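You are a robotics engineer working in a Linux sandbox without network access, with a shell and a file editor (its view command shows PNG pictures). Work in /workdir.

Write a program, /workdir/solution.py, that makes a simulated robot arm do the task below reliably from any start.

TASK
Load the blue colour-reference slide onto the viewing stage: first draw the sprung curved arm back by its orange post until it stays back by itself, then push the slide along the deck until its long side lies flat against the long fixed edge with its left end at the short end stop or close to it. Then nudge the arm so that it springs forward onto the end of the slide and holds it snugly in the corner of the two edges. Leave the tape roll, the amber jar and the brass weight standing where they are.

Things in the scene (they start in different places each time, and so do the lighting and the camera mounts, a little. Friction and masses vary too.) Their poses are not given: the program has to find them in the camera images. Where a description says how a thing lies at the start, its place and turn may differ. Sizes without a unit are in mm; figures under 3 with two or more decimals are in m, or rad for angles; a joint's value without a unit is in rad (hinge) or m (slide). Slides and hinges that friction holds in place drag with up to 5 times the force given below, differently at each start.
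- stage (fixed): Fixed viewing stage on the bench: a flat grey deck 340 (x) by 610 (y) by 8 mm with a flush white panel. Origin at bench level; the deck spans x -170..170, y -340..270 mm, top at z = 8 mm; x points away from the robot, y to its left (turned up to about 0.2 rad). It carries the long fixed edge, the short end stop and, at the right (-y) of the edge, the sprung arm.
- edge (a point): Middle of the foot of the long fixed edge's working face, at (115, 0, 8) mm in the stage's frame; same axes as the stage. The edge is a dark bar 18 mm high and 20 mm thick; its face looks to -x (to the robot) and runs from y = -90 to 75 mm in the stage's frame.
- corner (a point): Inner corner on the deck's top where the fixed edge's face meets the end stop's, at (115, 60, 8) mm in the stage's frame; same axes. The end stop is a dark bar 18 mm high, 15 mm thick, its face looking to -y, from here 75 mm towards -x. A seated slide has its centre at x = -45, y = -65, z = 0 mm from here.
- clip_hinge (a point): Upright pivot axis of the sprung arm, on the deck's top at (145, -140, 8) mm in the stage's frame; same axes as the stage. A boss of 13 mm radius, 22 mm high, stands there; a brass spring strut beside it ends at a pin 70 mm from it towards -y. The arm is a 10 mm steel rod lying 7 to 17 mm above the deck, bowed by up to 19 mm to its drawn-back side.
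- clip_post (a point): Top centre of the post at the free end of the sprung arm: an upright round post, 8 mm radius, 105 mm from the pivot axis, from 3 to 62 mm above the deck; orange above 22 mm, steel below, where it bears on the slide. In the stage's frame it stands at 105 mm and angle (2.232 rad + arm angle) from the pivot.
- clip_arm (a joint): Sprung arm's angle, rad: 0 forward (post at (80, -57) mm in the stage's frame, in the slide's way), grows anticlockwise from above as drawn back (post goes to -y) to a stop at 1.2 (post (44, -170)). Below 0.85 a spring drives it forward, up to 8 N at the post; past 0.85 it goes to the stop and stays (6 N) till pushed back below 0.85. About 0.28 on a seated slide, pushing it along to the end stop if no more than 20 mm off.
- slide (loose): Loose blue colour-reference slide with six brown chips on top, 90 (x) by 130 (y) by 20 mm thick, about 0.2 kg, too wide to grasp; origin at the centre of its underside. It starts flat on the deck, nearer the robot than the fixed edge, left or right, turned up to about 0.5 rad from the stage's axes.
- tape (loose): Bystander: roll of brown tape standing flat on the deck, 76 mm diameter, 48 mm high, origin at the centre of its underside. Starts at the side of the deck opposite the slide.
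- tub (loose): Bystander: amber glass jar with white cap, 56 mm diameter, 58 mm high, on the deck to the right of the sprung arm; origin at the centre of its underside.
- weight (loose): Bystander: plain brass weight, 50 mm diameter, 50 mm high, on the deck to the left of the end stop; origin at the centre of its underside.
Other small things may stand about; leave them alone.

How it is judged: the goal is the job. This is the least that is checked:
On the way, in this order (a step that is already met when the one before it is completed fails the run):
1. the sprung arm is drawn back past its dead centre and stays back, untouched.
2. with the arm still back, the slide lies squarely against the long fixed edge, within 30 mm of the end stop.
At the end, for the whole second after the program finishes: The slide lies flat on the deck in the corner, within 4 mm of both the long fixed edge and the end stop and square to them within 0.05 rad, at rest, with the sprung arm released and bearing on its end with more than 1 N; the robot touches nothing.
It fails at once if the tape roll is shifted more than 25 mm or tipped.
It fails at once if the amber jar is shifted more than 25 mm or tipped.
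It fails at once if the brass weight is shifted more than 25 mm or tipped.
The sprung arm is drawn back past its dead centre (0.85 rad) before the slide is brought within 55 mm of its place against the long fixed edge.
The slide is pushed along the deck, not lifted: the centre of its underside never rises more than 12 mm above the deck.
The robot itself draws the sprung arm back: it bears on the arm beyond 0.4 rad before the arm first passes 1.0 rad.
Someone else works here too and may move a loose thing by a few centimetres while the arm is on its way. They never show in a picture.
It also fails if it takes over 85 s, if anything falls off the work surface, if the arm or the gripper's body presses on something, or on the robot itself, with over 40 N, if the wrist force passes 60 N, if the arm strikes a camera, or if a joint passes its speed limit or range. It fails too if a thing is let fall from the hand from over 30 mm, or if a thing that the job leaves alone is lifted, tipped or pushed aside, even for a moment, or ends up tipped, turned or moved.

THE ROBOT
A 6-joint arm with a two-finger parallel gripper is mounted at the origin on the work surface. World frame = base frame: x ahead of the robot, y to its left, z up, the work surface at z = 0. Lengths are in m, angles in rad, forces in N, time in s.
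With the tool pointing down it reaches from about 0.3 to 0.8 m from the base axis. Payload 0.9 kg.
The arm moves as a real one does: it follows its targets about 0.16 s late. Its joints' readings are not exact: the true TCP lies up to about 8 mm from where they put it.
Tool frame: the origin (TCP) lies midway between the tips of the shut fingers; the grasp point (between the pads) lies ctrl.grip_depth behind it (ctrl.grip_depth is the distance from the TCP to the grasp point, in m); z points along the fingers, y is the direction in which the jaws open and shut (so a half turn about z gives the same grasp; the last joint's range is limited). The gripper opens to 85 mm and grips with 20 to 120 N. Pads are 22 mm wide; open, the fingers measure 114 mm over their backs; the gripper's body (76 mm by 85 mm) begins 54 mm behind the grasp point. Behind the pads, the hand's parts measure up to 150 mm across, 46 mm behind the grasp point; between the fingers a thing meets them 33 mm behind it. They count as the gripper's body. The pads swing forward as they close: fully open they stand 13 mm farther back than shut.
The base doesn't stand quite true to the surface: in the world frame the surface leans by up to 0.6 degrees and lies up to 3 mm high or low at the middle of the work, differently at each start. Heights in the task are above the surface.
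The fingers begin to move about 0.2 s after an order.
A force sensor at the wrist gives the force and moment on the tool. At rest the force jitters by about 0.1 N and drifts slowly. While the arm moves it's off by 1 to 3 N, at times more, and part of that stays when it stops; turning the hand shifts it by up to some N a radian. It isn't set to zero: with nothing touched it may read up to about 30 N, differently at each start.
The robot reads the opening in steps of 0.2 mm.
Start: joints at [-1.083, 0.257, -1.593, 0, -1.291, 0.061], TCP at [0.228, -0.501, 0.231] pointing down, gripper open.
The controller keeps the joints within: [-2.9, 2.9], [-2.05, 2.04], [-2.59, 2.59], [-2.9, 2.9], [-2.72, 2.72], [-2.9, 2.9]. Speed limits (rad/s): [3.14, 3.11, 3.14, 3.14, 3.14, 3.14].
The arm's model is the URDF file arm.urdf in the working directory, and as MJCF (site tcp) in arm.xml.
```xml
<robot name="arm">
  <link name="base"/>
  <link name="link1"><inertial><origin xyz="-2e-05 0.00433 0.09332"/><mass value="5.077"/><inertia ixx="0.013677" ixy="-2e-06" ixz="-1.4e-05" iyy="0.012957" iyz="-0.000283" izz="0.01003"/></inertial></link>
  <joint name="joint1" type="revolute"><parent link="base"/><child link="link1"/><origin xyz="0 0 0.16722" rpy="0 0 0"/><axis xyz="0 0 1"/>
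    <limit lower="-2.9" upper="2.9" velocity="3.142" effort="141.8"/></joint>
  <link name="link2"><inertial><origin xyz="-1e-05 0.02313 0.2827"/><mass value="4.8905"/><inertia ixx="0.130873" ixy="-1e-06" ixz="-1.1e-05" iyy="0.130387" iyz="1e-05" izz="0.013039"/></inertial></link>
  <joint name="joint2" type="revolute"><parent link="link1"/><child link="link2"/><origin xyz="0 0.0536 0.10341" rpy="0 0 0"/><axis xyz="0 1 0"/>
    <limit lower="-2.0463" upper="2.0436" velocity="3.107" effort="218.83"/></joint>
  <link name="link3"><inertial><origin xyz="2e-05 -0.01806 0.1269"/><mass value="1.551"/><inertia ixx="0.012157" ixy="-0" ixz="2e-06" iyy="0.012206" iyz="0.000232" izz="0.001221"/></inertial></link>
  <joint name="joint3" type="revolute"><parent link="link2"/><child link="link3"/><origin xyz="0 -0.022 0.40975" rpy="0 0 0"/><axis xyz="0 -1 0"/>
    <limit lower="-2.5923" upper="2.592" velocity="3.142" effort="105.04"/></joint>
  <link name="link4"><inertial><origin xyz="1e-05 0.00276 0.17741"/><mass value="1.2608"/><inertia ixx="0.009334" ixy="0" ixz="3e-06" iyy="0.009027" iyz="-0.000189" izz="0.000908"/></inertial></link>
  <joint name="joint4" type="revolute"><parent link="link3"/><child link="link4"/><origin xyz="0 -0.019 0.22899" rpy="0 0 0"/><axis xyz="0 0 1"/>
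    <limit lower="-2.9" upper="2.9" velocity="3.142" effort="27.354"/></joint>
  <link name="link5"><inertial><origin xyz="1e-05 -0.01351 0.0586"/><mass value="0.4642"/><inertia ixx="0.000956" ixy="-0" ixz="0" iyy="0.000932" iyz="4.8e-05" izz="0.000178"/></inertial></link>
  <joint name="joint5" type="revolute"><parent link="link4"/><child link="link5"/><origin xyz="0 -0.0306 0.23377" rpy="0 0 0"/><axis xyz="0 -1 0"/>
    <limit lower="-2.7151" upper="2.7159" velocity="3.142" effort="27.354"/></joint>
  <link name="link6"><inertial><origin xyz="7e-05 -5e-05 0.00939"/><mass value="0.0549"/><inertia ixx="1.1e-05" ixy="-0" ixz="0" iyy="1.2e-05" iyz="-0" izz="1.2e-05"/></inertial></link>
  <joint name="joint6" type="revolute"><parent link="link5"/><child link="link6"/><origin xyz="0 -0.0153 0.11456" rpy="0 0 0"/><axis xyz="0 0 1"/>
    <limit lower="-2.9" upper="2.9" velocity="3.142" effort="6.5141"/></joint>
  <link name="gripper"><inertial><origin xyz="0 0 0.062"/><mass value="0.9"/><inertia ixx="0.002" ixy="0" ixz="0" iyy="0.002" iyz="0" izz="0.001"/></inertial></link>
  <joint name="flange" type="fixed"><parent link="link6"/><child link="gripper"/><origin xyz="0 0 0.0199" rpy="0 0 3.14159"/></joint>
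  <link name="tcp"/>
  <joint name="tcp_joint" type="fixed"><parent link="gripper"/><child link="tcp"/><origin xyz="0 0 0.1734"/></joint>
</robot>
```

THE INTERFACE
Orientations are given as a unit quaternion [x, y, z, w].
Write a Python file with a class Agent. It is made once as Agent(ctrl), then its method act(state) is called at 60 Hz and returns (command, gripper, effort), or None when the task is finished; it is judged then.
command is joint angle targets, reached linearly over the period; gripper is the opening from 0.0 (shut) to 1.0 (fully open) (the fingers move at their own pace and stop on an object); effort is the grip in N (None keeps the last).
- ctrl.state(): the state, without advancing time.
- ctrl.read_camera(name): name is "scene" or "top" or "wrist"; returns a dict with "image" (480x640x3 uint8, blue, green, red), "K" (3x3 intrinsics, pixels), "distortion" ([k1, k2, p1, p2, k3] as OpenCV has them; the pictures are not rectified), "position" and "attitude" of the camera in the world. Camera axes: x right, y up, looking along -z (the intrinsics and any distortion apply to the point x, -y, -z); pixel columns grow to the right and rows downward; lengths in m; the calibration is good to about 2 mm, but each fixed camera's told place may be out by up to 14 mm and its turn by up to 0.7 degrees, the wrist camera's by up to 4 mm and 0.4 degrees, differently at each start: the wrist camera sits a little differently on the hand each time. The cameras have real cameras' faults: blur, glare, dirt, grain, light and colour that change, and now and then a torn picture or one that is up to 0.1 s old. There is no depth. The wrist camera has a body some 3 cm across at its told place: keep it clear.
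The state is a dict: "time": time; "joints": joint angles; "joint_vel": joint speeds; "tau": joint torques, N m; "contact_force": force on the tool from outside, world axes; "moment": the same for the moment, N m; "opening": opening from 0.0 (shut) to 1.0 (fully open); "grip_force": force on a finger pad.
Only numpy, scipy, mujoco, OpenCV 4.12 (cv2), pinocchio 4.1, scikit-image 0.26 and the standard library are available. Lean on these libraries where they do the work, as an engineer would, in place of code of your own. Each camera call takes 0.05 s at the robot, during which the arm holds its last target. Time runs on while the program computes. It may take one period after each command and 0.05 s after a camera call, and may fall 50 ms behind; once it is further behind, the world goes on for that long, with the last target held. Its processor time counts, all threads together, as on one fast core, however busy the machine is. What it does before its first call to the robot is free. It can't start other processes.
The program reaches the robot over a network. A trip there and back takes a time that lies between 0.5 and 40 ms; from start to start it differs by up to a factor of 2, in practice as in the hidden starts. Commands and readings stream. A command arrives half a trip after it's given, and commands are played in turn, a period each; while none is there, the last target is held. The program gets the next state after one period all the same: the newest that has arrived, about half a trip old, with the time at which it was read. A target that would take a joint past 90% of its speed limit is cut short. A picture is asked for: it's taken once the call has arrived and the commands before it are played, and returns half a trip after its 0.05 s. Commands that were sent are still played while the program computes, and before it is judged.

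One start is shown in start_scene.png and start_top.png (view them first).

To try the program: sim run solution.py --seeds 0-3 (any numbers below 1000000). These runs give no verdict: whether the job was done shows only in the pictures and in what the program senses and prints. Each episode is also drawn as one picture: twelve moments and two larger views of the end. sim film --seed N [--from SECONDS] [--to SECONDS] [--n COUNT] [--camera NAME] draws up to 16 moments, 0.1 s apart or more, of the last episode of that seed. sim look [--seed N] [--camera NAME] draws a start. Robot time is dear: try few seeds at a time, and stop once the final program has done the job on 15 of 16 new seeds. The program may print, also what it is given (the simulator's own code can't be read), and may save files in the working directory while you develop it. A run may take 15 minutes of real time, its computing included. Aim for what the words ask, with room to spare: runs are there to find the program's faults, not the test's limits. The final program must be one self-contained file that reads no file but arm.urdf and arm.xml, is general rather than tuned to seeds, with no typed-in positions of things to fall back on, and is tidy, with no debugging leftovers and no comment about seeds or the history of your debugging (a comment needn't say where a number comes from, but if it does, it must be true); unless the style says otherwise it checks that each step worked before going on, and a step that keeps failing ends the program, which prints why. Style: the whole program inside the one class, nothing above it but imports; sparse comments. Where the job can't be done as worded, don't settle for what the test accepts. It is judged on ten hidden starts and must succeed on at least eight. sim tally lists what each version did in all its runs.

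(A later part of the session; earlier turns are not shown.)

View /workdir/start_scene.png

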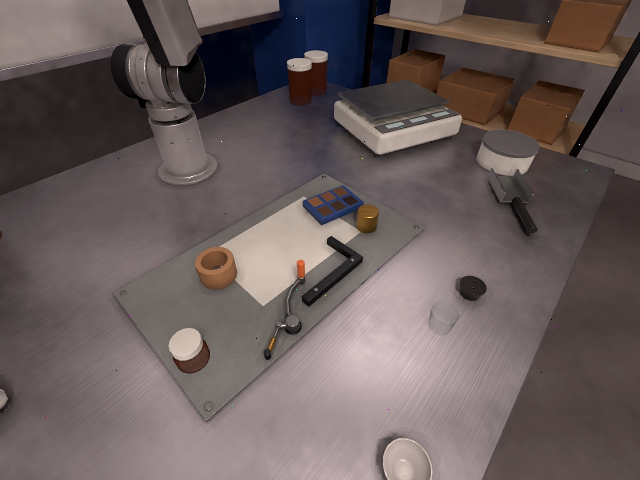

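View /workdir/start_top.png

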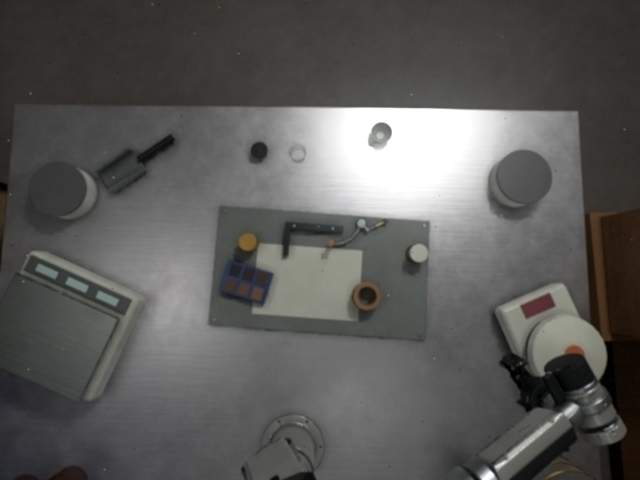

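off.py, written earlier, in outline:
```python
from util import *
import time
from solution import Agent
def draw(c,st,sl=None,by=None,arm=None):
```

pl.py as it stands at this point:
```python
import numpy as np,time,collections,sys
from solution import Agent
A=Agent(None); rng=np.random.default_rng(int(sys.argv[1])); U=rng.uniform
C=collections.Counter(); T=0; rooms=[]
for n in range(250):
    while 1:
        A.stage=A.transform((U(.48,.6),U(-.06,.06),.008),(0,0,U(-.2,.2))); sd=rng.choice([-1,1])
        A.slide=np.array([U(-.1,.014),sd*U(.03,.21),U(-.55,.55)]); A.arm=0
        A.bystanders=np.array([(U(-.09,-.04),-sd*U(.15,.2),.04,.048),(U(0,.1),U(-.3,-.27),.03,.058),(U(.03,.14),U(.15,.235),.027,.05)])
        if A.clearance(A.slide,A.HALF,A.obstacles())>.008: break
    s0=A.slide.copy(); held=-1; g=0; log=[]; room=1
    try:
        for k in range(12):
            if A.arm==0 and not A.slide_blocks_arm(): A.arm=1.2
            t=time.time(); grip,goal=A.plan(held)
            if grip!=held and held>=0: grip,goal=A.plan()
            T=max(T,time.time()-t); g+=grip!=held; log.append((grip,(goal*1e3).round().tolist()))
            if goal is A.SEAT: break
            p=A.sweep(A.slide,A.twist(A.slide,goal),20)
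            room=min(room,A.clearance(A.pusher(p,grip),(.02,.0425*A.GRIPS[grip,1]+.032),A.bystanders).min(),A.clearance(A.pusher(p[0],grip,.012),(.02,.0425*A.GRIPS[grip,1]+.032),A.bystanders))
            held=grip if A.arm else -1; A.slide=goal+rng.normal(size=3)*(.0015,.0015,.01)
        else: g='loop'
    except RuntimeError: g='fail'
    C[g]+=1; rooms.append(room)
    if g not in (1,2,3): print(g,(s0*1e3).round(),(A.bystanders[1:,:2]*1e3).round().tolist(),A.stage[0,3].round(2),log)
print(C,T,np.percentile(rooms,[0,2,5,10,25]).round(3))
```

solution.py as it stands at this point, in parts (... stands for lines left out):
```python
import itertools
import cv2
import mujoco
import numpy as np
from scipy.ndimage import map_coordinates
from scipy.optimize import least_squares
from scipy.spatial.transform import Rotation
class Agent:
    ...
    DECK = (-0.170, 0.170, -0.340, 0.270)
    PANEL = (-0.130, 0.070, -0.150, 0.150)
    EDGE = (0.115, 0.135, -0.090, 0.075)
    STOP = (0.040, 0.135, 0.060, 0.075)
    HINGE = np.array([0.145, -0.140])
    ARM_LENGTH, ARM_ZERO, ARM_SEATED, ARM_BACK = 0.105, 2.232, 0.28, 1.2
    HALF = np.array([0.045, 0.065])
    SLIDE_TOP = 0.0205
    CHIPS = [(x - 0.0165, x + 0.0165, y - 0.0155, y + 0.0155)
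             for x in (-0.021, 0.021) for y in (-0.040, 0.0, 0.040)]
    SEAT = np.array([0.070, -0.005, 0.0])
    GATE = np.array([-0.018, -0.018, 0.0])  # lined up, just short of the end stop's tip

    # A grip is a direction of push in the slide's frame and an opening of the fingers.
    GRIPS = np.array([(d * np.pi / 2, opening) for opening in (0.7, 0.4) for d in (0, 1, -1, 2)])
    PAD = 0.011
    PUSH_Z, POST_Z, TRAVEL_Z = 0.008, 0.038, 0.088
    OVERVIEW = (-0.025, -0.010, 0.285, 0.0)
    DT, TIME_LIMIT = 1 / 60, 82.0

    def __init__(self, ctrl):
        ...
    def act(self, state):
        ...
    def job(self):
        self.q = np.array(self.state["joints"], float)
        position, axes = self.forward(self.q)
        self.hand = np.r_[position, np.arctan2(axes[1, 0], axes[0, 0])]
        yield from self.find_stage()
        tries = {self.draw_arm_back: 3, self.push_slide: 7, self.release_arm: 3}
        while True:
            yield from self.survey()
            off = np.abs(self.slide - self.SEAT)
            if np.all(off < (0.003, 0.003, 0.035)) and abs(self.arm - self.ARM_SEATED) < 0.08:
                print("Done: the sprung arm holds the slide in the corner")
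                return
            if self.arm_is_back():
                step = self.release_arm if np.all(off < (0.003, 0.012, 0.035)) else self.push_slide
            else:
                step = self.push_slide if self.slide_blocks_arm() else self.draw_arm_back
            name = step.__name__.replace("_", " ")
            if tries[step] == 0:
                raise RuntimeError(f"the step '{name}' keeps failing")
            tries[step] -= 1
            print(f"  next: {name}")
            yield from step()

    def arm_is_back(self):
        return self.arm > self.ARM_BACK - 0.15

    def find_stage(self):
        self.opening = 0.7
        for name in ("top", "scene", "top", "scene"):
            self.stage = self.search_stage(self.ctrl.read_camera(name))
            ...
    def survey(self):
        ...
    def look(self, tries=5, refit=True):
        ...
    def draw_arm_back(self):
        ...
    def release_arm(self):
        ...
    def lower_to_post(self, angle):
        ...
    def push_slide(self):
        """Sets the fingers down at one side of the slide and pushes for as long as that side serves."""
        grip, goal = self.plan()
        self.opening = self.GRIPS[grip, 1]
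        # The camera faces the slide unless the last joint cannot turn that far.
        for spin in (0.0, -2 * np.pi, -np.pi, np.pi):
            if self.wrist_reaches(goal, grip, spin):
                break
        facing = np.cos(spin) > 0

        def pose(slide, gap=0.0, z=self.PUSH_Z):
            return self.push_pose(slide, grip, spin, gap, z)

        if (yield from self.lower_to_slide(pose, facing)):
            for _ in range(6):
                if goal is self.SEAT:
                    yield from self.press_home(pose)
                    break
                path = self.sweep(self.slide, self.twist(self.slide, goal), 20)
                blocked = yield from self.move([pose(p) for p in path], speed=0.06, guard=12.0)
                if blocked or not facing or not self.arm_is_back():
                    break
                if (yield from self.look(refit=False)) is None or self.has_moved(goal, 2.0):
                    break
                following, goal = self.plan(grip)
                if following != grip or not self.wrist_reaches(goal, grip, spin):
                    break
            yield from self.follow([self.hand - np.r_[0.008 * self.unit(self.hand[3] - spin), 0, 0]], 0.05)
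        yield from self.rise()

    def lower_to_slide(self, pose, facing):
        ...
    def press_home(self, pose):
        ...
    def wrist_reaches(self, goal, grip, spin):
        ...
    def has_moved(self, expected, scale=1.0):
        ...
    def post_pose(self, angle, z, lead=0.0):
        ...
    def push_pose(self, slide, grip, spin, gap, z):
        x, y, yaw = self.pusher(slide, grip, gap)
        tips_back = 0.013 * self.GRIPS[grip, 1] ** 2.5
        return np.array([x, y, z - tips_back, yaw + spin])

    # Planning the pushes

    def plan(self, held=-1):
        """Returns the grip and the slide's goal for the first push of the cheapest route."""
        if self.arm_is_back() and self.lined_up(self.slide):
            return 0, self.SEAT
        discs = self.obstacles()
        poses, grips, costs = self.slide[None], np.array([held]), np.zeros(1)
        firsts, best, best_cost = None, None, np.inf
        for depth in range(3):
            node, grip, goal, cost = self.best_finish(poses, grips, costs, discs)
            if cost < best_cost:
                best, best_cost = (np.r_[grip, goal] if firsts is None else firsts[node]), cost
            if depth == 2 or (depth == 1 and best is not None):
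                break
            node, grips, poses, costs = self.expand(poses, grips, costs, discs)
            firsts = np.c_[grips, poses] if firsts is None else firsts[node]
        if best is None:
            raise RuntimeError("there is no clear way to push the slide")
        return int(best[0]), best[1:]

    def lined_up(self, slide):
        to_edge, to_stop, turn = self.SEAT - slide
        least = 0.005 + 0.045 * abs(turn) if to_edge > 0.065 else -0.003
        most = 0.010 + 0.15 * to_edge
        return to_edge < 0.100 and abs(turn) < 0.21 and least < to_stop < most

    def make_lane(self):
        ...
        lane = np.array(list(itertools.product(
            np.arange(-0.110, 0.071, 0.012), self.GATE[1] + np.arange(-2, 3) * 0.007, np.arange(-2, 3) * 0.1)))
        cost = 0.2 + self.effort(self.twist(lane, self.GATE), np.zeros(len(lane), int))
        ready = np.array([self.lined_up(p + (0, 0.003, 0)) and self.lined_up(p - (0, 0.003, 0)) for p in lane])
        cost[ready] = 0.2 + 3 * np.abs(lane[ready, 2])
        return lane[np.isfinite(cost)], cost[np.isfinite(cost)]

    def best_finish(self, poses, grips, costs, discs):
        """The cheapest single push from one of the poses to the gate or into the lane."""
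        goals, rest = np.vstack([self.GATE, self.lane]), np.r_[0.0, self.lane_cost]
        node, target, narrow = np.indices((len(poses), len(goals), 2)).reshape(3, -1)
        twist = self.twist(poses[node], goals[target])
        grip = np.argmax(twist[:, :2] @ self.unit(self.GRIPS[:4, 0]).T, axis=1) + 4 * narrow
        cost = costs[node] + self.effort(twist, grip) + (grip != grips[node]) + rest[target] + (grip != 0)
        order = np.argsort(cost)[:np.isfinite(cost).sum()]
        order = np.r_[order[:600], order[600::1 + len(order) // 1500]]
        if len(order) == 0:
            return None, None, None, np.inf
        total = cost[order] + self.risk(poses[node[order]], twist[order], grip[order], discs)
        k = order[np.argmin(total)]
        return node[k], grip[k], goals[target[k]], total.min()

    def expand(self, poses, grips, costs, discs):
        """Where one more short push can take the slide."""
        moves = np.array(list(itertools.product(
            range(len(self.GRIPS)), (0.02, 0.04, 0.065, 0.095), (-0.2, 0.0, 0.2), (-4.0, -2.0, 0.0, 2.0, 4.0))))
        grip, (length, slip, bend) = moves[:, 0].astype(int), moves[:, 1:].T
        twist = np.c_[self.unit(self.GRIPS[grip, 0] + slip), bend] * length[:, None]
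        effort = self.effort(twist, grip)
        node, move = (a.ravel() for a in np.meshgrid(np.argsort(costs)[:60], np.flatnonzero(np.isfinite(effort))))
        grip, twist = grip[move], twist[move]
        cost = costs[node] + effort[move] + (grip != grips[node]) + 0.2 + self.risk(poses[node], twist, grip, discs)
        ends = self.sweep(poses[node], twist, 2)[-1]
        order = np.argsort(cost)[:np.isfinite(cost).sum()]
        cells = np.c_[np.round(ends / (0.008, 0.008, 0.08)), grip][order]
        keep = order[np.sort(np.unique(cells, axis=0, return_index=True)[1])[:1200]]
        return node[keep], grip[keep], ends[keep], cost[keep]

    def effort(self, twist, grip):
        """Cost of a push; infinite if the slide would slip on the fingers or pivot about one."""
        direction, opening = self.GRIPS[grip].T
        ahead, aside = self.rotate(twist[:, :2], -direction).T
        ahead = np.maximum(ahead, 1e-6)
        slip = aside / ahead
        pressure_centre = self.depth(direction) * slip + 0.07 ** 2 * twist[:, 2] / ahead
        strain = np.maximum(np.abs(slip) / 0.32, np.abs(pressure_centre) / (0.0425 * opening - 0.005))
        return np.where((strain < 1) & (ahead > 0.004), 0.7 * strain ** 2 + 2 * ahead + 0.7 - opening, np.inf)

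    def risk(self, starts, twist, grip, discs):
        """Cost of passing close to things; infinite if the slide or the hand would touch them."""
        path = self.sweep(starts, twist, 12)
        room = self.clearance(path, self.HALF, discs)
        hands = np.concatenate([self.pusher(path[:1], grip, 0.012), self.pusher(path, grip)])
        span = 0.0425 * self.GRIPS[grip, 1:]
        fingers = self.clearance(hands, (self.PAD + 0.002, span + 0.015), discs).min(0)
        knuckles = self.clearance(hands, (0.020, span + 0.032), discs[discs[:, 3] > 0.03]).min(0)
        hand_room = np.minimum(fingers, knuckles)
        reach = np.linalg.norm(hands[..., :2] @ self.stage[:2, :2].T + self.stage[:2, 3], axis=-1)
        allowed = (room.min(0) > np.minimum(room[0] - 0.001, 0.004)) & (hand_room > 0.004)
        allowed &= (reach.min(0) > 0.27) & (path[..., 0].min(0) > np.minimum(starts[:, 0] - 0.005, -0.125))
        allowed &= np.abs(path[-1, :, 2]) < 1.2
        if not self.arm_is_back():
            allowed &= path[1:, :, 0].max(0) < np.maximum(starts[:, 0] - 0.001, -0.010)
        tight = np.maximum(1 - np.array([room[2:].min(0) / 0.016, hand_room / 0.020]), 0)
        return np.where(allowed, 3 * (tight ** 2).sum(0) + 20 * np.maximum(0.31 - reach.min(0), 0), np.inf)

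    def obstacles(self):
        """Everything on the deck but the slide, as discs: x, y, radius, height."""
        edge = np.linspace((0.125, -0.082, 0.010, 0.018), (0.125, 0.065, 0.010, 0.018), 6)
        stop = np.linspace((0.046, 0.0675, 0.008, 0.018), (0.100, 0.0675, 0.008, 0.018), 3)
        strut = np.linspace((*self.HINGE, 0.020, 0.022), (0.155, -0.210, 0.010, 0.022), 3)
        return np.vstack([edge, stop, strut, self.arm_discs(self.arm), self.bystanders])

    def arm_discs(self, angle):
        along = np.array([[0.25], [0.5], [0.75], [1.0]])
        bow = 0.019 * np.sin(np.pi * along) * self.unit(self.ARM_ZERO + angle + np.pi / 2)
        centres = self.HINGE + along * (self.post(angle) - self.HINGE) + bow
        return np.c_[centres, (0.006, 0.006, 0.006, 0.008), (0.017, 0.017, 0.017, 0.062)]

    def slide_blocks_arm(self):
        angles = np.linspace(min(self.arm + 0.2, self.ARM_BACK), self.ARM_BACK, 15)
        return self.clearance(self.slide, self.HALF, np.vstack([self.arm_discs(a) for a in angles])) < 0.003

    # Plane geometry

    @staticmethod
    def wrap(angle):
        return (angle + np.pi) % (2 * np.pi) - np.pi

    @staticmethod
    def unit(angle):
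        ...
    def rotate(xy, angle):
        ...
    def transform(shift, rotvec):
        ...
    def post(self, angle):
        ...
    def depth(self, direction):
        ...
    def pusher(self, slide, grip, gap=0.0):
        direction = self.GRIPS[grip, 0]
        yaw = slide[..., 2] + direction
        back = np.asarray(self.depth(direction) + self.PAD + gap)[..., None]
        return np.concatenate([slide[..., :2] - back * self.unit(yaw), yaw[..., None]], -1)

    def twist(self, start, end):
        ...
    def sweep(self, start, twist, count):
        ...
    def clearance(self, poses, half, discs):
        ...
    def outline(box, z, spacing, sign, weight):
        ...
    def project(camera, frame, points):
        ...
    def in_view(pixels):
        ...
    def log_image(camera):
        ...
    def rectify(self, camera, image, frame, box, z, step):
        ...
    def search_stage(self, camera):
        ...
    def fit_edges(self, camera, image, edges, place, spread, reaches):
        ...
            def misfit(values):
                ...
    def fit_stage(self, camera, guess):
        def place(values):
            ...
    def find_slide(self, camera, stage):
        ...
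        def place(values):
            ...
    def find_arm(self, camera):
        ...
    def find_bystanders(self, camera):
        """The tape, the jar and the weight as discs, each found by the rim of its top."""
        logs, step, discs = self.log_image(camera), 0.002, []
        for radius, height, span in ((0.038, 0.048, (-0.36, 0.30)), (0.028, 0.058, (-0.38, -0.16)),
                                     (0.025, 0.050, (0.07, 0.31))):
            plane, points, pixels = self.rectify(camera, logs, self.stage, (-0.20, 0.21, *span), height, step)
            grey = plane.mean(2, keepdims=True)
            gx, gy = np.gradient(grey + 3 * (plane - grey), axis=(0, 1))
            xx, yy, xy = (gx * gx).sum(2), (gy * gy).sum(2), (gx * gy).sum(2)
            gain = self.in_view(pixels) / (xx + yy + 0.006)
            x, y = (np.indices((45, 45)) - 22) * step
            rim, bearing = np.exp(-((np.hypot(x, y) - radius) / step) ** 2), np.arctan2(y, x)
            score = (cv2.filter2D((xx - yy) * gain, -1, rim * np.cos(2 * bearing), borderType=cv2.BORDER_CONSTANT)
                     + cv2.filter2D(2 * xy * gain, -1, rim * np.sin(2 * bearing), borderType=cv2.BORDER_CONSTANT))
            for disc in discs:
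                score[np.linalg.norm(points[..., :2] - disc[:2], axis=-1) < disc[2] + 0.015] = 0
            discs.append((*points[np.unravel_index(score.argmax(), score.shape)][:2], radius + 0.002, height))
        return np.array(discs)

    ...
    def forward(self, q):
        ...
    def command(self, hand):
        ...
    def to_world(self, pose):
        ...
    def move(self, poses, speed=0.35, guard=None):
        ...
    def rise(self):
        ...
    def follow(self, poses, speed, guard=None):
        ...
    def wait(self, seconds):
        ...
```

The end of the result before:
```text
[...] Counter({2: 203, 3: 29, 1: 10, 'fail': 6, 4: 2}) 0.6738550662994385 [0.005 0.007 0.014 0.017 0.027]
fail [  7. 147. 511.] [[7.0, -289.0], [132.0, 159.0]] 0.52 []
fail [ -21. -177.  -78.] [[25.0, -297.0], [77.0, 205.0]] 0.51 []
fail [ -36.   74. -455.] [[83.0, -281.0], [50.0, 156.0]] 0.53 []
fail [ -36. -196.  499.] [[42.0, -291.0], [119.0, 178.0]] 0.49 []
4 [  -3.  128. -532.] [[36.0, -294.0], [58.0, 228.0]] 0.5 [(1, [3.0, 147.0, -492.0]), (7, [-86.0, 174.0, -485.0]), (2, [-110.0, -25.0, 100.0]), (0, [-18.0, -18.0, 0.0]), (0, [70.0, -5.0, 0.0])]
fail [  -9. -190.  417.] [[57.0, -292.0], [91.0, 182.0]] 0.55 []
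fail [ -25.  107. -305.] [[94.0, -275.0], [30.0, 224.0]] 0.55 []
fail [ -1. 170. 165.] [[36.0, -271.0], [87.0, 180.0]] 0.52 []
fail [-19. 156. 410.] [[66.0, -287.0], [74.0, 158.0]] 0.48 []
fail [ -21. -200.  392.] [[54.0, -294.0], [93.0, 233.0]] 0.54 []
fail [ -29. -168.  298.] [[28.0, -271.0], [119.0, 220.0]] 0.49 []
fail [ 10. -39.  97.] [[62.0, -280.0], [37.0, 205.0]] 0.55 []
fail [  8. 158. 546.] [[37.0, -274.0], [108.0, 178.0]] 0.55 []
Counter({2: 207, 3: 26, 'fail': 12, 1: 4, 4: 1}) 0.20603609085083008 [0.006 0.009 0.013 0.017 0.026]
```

```bash
cd /workdir; sim look --seed 10 --camera top; time (for i in $(seq 11 57); do sim look --seed $i --camera top; done > looks.txt); tail -2 looks.txt; python -c "
import cv2,re
f=re.findall(r'/\S+png',open('looks.txt').read()); print(len(f),cv2.imread(f[0]).shape)"
```

```text
picture: /workdir/pics/look_1.png
picture: /workdir/pics/look_47.png
picture: /workdir/pics/look_48.png
47 (480, 640, 3)

real	4m31.802s
user	0m2.220s
sys	0m0.540s
```

```bash
cd /workdir; cat > lk.py <<'E'
from off import *
c0=pickle.load(open('d/p446977.pkl','rb'))['top']; out=[]
for k in range(1,49):
    c=dict(c0,image=cv2.imread(f'pics/look_{k}.png')); st=A.search_stage(c)
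    p=A.rectify(c,c['image'],st,(-.19,.19,-.36,.28),0.01,.002)[0][::-1,::-1].copy(); p=cv2.convertScaleAbs(p,alpha=120/p.mean())
    cv2.putText(p,str(k+9),(3,185),0,.6,(0,255,255),2); out.append(p)
cv2.imwrite('a.png',grid(out,6))
E
python lk.py
```

View /workdir/a.png

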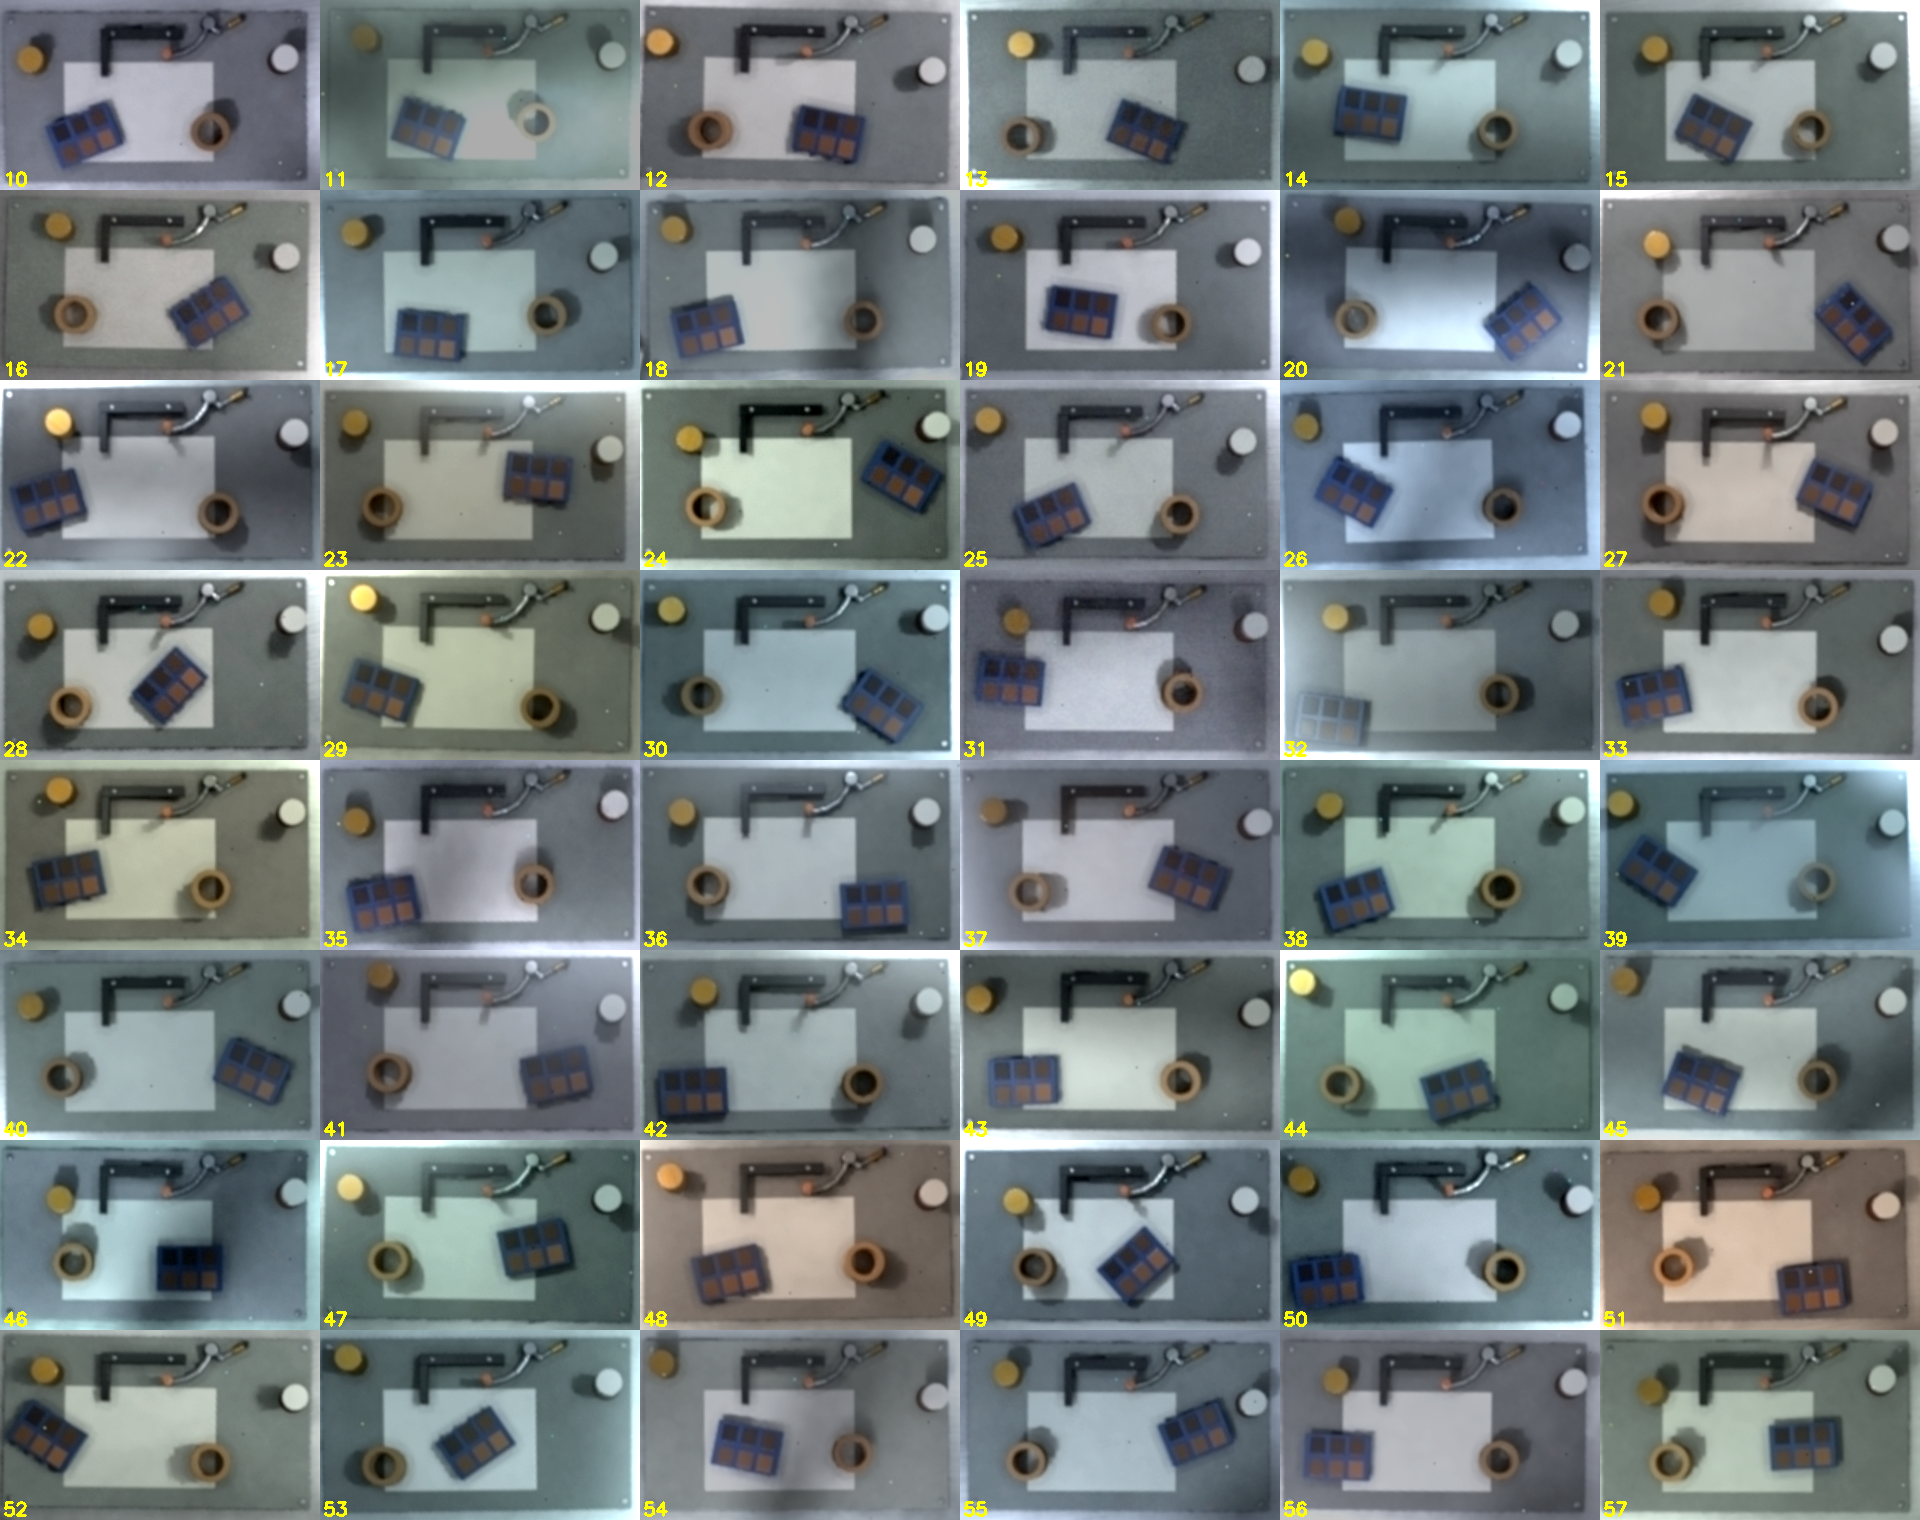

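```bash
cd /workdir; python - <<'E'
s=open('solution.py').read()
def rep(a,b):
    global s
    assert s.count(a)==1,a
    s=s.replace(a,b)
rep('''    # A grip is a direction of push in the slide's frame and an opening of the fingers.
    GRIPS = np.array([(d * np.pi / 2, opening) for opening in (0.7, 0.4) for d in (0, 1, -1, 2)])''',
'''    # A grip: direction of push in the slide's frame, opening, shift along the side pushed.
    GRIPS = np.array([(side * np.pi / 2, opening, shift * (0.014 if side % 2 else 0.024))
                      for opening, shift in ((0.7, 0), (0.4, 0), (0.4, -1), (0.4, 1))
                      for side in (0, 1, -1, 2)])''')
rep('''        node, target, narrow = np.indices((len(poses), len(goals), 2)).reshape(3, -1)
        twist = self.twist(poses[node], goals[target])
        grip = np.argmax(twist[:, :2] @ self.unit(self.GRIPS[:4, 0]).T, axis=1) + 4 * narrow
''','''        twist = self.twist(poses[:, None], goals)
        ahead = twist[..., :2] @ self.unit(self.GRIPS[:, 0]).T
        node, target, grip = np.nonzero(ahead > 0.95 * np.linalg.norm(twist[..., :2], axis=-1, keepdims=True))
        twist = twist[node, target]
''')
rep("direction, opening = self.GRIPS[grip].T","direction, opening, shift = self.GRIPS[grip].T")
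rep("pressure_centre = self.depth(direction) * slip + 0.07 ** 2 * twist[:, 2] / ahead","off_centre = shift + self.depth(direction) * slip + 0.07 ** 2 * twist[:, 2] / ahead")
rep("np.abs(pressure_centre)","np.abs(off_centre)")
rep("(-0.2, 0.0, 0.2), (-4.0, -2.0, 0.0, 2.0, 4.0))))","(-0.25, 0.0, 0.25), np.linspace(-6, 6, 9))))")
rep("np.argsort(costs)[:60]","np.argsort(costs)[:25]")
rep('''            allowed &= path[1:, :, 0].max(0) < np.maximum(starts[:, 0] - 0.001, -0.010)''','''            allowed &= (path[..., 0].max(0) < np.maximum(starts[:, 0] + 0.0002, -0.005)) & (path[-1, :, 0] < -0.005)''')
rep("if depth == 2 or (depth == 1 and best is not None):","if depth == 2 or (depth == 1 and best_cost < 5.5):")
open('solution.py','w').write(s)
E
cat > lay.py <<'E'
from off import *
c0=pickle.load(open('d/p446977.pkl','rb'))['top']; L=[]
A.in_view=lambda p:(p[...,0]>0)
for k in range(1,49):
    c=dict(c0,image=cv2.imread(f'pics/look_{k}.png')); st,_=A.fit_stage(c,A.search_stage(c)); st,_=A.fit_stage(c,st); A.stage=st
    sl=A.find_slide(c,st)
    if sl is not None: L.append((k+9,st,sl,A.find_bystanders(c)))
pickle.dump(L,open('d/lay.pkl','wb')); S=np.array([l[2] for l in L]); print(len(L),S.min(0),S.max(0)); B=np.array([l[3][:,:2] for l in L]); print(B.min(0),B.max(0))
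E
export OMP_NUM_THREADS=1; python lay.py
python - <<'E'
s=open('pl.py').read()
a=s.index("for n in range(250)"); b=s.index("    s0=A.slide")
s=s[:a]+'''import pickle
for n,st,sl,by in pickle.load(open('d/lay.pkl','rb')):
    while 1:
        A.stage=st; A.arm=0; A.bystanders=by; A.slide=sl.copy()
        if sys.argv[1]=='0': break
        A.slide+=np.r_[.03*A.unit(U(0,6.3)),U(-.1,.1)]
        if A.clearance(A.slide,A.HALF,A.obstacles())>.008 and A.slide[0]<.015: break
'''+s[b:].replace("if g not in (1,2,3): print(g,","if g not in (1,2,3) or (sys.argv[1]=='0' and (g==3 or room<.015)): print(n,g,round(room,3),")
open('pl2.py','w').write(s)
E
for i in 0 1 2 3; do python pl2.py $i > pl$i.txt & done; wait; cat pl?.txt
```

```text
Traceback (most recent call last):
  File "/workdir/lay.py", line 8, in <module>
    pickle.dump(L,open('d/lay.pkl','wb')); S=np.array([l[2] for l in L]); print(len(L),S.min(0),S.max(0)); B=np.array([l[3][:,:2] for l in L]); print(B.min(0),B.max(0))
                                                                                       ~~~~~^^^
ValueError: zero-size array to reduction operation minimum which has no identity
Traceback (most recent call last):
  File "/workdir/pl2.py", line 27, in <module>
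    print(C,T,np.percentile(rooms,[0,2,5,10,25]).round(3))
              ~~~~~~~~~~~~~^^^^^^^^^^^^^^^^^^^^^
IndexError: index -1 is out of bounds for axis 0 with size 0
Traceback (most recent call last):
  File "/workdir/pl2.py", line 27, in <module>
    print(C,T,np.percentile(rooms,[0,2,5,10,25]).round(3))
              ~~~~~~~~~~~~~^^^^^^^^^^^^^^^^^^^^^
IndexError: index -1 is out of bounds for axis 0 with size 0
Traceback (most recent call last):
  File "/workdir/pl2.py", line 27, in <module>
    print(C,T,np.percentile(rooms,[0,2,5,10,25]).round(3))
              ~~~~~~~~~~~~~^^^^^^^^^^^^^^^^^^^^^
IndexError: index -1 is out of bounds for axis 0 with size 0
Traceback (most recent call last):
  File "/workdir/pl2.py", line 27, in <module>
    print(C,T,np.percentile(rooms,[0,2,5,10,25]).round(3))
              ~~~~~~~~~~~~~^^^^^^^^^^^^^^^^^^^^^
IndexError: index -1 is out of bounds for axis 0 with size 0
```

```bash
cd /workdir; python - <<'E'
s=open('solution.py').read()
def rep(a,b):
    global s
    assert s.count(a)==1,a
    s=s.replace(a,b)
rep('''        direction = self.GRIPS[grip, 0]
        yaw = slide[..., 2] + direction
        back = np.asarray(self.depth(direction) + self.PAD + gap)[..., None]
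        return np.concatenate([slide[..., :2] - back * self.unit(yaw), yaw[..., None]], -1)''','''        direction, _, shift = self.GRIPS[grip].T
        yaw = slide[..., 2] + direction
        offset = np.stack([-self.depth(direction) - self.PAD - gap, shift], -1)
        return np.concatenate([slide[..., :2] + self.rotate(offset, yaw), yaw[..., None]], -1)''')
rep("self.GRIPS[grip, 1:]","self.GRIPS[grip, 1:2]")
open('solution.py','w').write(s)
E
sed -i 's/^A.in_view=.*/&\nfe=A.fit_edges; A.fit_edges=lambda *a:(fe(*a)[0],1)/' lay.py
export OMP_NUM_THREADS=1; python lay.py && { for i in 0 1 2 3; do timeout 300 python pl2.py $i > pl$i.txt & done; wait; cat pl?.txt; }
```

```text
48 [-0.11064969 -0.24633346 -0.78205026] [-0.00700649  0.18094269  0.83551953]
[[-0.084 -0.17 ]
 [ 0.036 -0.302]
 [-0.076  0.138]] [[ 0.094  0.224]
 [ 0.088 -0.274]
 [ 0.124  0.226]]
20 2 0.009 [ -69. -205.  657.] [[54.0, -294.0], [116.0, 138.0]] 0.49 [(13, [-110.0, -4.0, -200.0]), (0, [-18.0, -18.0, 0.0]), (0, [70.0, -5.0, 0.0])]
21 3 0.048 [ -70. -219. -782.] [[88.0, -296.0], [78.0, 154.0]] 0.46 [(3, [-117.0, -174.0, -782.0]), (1, [-18.0, -18.0, 0.0]), (0, [70.0, -5.0, 0.0])]
23 3 0.028 [  -7. -154.  -77.] [[46.0, -294.0], [98.0, 200.0]] 0.54 [(15, [-46.0, -148.0, -257.0]), (5, [-18.0, -18.0, 0.0]), (0, [70.0, -5.0, 0.0])]
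24 fail 1 [  -9. -246. -541.] [[86.0, -298.0], [64.0, 170.0]] 0.54 []
39 fail 1 [ -33.  165. -589.] [[56.0, -300.0], [-76.0, 140.0]] 0.56 []
41 2 0.014 [ -65. -186.  226.] [[60.0, -294.0], [124.0, 144.0]] 0.53 [(1, [-86.0, -18.0, 0.0]), (0, [-18.0, -18.0, 0.0]), (0, [70.0, -5.0, 0.0])]
55 fail 1 [ -16. -187.  425.] [[46.0, -294.0], [100.0, 182.0]] 0.5 []
Counter({2: 42, 'fail': 3, 3: 2, 1: 1}) 0.47286152839660645 [0.009 0.014 0.017 0.02  0.026]
```

```bash
cd /workdir; python - <<'E'
s=open('solution.py').read()
def rep(a,b,n=1):
    global s
    assert s.count(a)==n,(a,s.count(a))
    s=s.replace(a,b)
a=s.index("    def plan(self"); b=s.index("    def lined_up")
s=s[:a]+'''    def plan(self, arm, held=-1):
        """The grip and the slide's goal for the first push of the cheapest route, or (None, None).

        The sprung arm stands at the given angle during the first push and is back for the rest.
        """
        if self.is_back(arm) and self.lined_up(self.slide):
            return 0, self.SEAT
        poses, grips, costs = self.slide[None], np.array([held]), np.zeros(1)
        firsts, best, best_cost = None, None, np.inf
        for depth in range(3):
            node, grip, goal, cost = self.best_finish(poses, grips, costs, arm)
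            if cost < best_cost:
                best, best_cost = (np.r_[grip, goal] if firsts is None else firsts[node]), cost
            if depth == 2 or (depth == 1 and best_cost < 5.5):
                break
            node, grips, poses, costs = self.expand(poses, grips, costs, arm)
            firsts = np.c_[grips, poses] if firsts is None else firsts[node]
            arm = self.ARM_BACK
            if len(poses) == 0:
                break
        return (None, None) if best is None else (int(best[0]), best[1:])

'''+s[b:]
rep("costs, discs):","costs, arm):",2)
rep("grip[order], discs)","grip[order], arm)")
rep("self.risk(poses[node], twist, grip, discs)","self.risk(poses[node], twist, grip, arm)")
rep("def risk(self, starts, twist, grip, discs):","def risk(self, starts, twist, grip, arm):")
rep("        path = self.sweep(starts, twist, 12)\n","        path, discs = self.sweep(starts, twist, 12), self.obstacles(arm)\n")
a=s.index("        allowed &= (reach.min(0)"); b=s.index("        tight = ")
s=s[:a]+'''        x, y, turn = path.transpose(2, 0, 1)
        allowed &= (reach.min(0) > 0.27) & (x.min(0) > np.minimum(x[0] - 0.010, -0.130))
        allowed &= (y[-1] > -0.295) & (y[-1] < 0.225) & (np.abs(turn[-1]) < 1.2)
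        if not self.is_back(arm):
            allowed &= (x.max(0) < np.maximum(x[0] + 0.0002, -0.005)) & (x[-1] < -0.005)
            allowed &= self.room_for_arm(path[-1]) > 0.010
'''+s[b:]
rep("def obstacles(self):","def obstacles(self, arm):")
rep("self.arm_discs(self.arm), self.by","self.arm_discs(arm), self.by")
a=s.index("    def slide_blocks_arm"); b=s.index("    # Plane geometry")
s=s[:a]+'''    def room_for_arm(self, slide):
        angles = np.linspace(min(self.arm + 0.2, self.ARM_BACK), self.ARM_BACK, 15)
        return self.clearance(slide, self.HALF, np.vstack([self.arm_discs(a) for a in angles]))

    def slide_blocks_arm(self):
        """Whether drawing the arm back would strike the slide or shut it in."""
        return self.room_for_arm(self.slide) < 0.003 or self.plan(self.ARM_BACK)[0] is None

'''+s[b:]
rep('''    def arm_is_back(self):
        return self.arm >''','''    def is_back(self, arm):
        return arm >''')
s=s.replace("self.arm_is_back()","self.is_back(self.arm)")
rep('''        grip, goal = self.plan()
''','''        grip, goal = self.plan(self.arm)
        if grip is None:
            raise RuntimeError("there is no clear way to push the slide")
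''')
rep("self.plan(grip)","self.plan(self.arm, grip)")
rep('''        """The tape, the jar and the weight as discs, each found by the rim of its top."""''','''        """The jar, the weight and the tape as discs, each found by the rims of its top."""''')
rep('''        for radius, height, span in ((0.038, 0.048, (-0.36, 0.30)), (0.028, 0.058, (-0.38, -0.16)),
                                     (0.025, 0.050, (0.07, 0.31))):
            plane, points, pixels = self.rectify(camera, logs, self.stage, (-0.20, 0.21, *span), height, step)''','''        for radii, height, region in (((0.028,), 0.058, (-0.05, 0.21, -0.38, -0.18)),
                                      ((0.025,), 0.050, (-0.03, 0.21, 0.07, 0.31)),
                                      ((0.038, 0.026), 0.048, (-0.20, 0.21, -0.38, 0.31))):
            plane, points, pixels = self.rectify(camera, logs, self.stage, region, height, step)''')
rep('''            rim, bearing = np.exp(-((np.hypot(x, y) - radius) / step) ** 2), np.arctan2(y, x)''','''            rim = sum(np.exp(-((np.hypot(x, y) - radius) / step) ** 2) for radius in radii)
            bearing = np.arctan2(y, x)''')
rep("            for disc in discs:","            for disc in [(*self.slide[:2], self.HALF[0]), *discs]:")
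rep("radius + 0.002, height","radii[0] + 0.003, height")
open('solution.py','w').write(s)
s=open('pl2.py').read()
s=s.replace("A.plan(held)","A.plan(A.arm,held)").replace("A.plan()","A.plan(A.arm)").replace("A.obstacles()","A.obstacles(0)").replace("            T=max","            if grip is None: raise RuntimeError\n            T=max").replace("    while 1:","    for _ in range(100):").replace("bystanders[1:,","bystanders[:,")
open('pl2.py','w').write(s)
E
sed -i "s/(r\[1\]\*1e3).round())/r[1] is not None and (r[1]*1e3).round())/" tail.txt
python - <<'E'
s=open('/workdir/tail.txt').read()
s=s.replace("r=super().find_slide(c,st); s.rec","r=super().find_slide(c,st)\n        if s.rec[-1]['c'] is not c: s.rec.append(dict(c=c,st=st,sup=-1,t=s.state['time']))\n        s.rec")
open('/workdir/tail.txt','w').write(s)
E
export OMP_NUM_THREADS=1; python lay.py && { for i in 0 1 2 3; do timeout 200 python pl2.py $i > pl$i.txt & done; wait; cat pl?.txt; }
```

```text
Traceback (most recent call last):
  File "/workdir/lay.py", line 8, in <module>
    if sl is not None: L.append((k+9,st,sl,A.find_bystanders(c)))
                                           ~~~~~~~~~~~~~~~~~^^^
  File "/workdir/solution.py", line 575, in find_bystanders
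    for disc in [(*self.slide[:2], self.HALF[0]), *discs]:
                   ~~~~~~~~~~^^^^
TypeError: 'NoneType' object is not subscriptable
```

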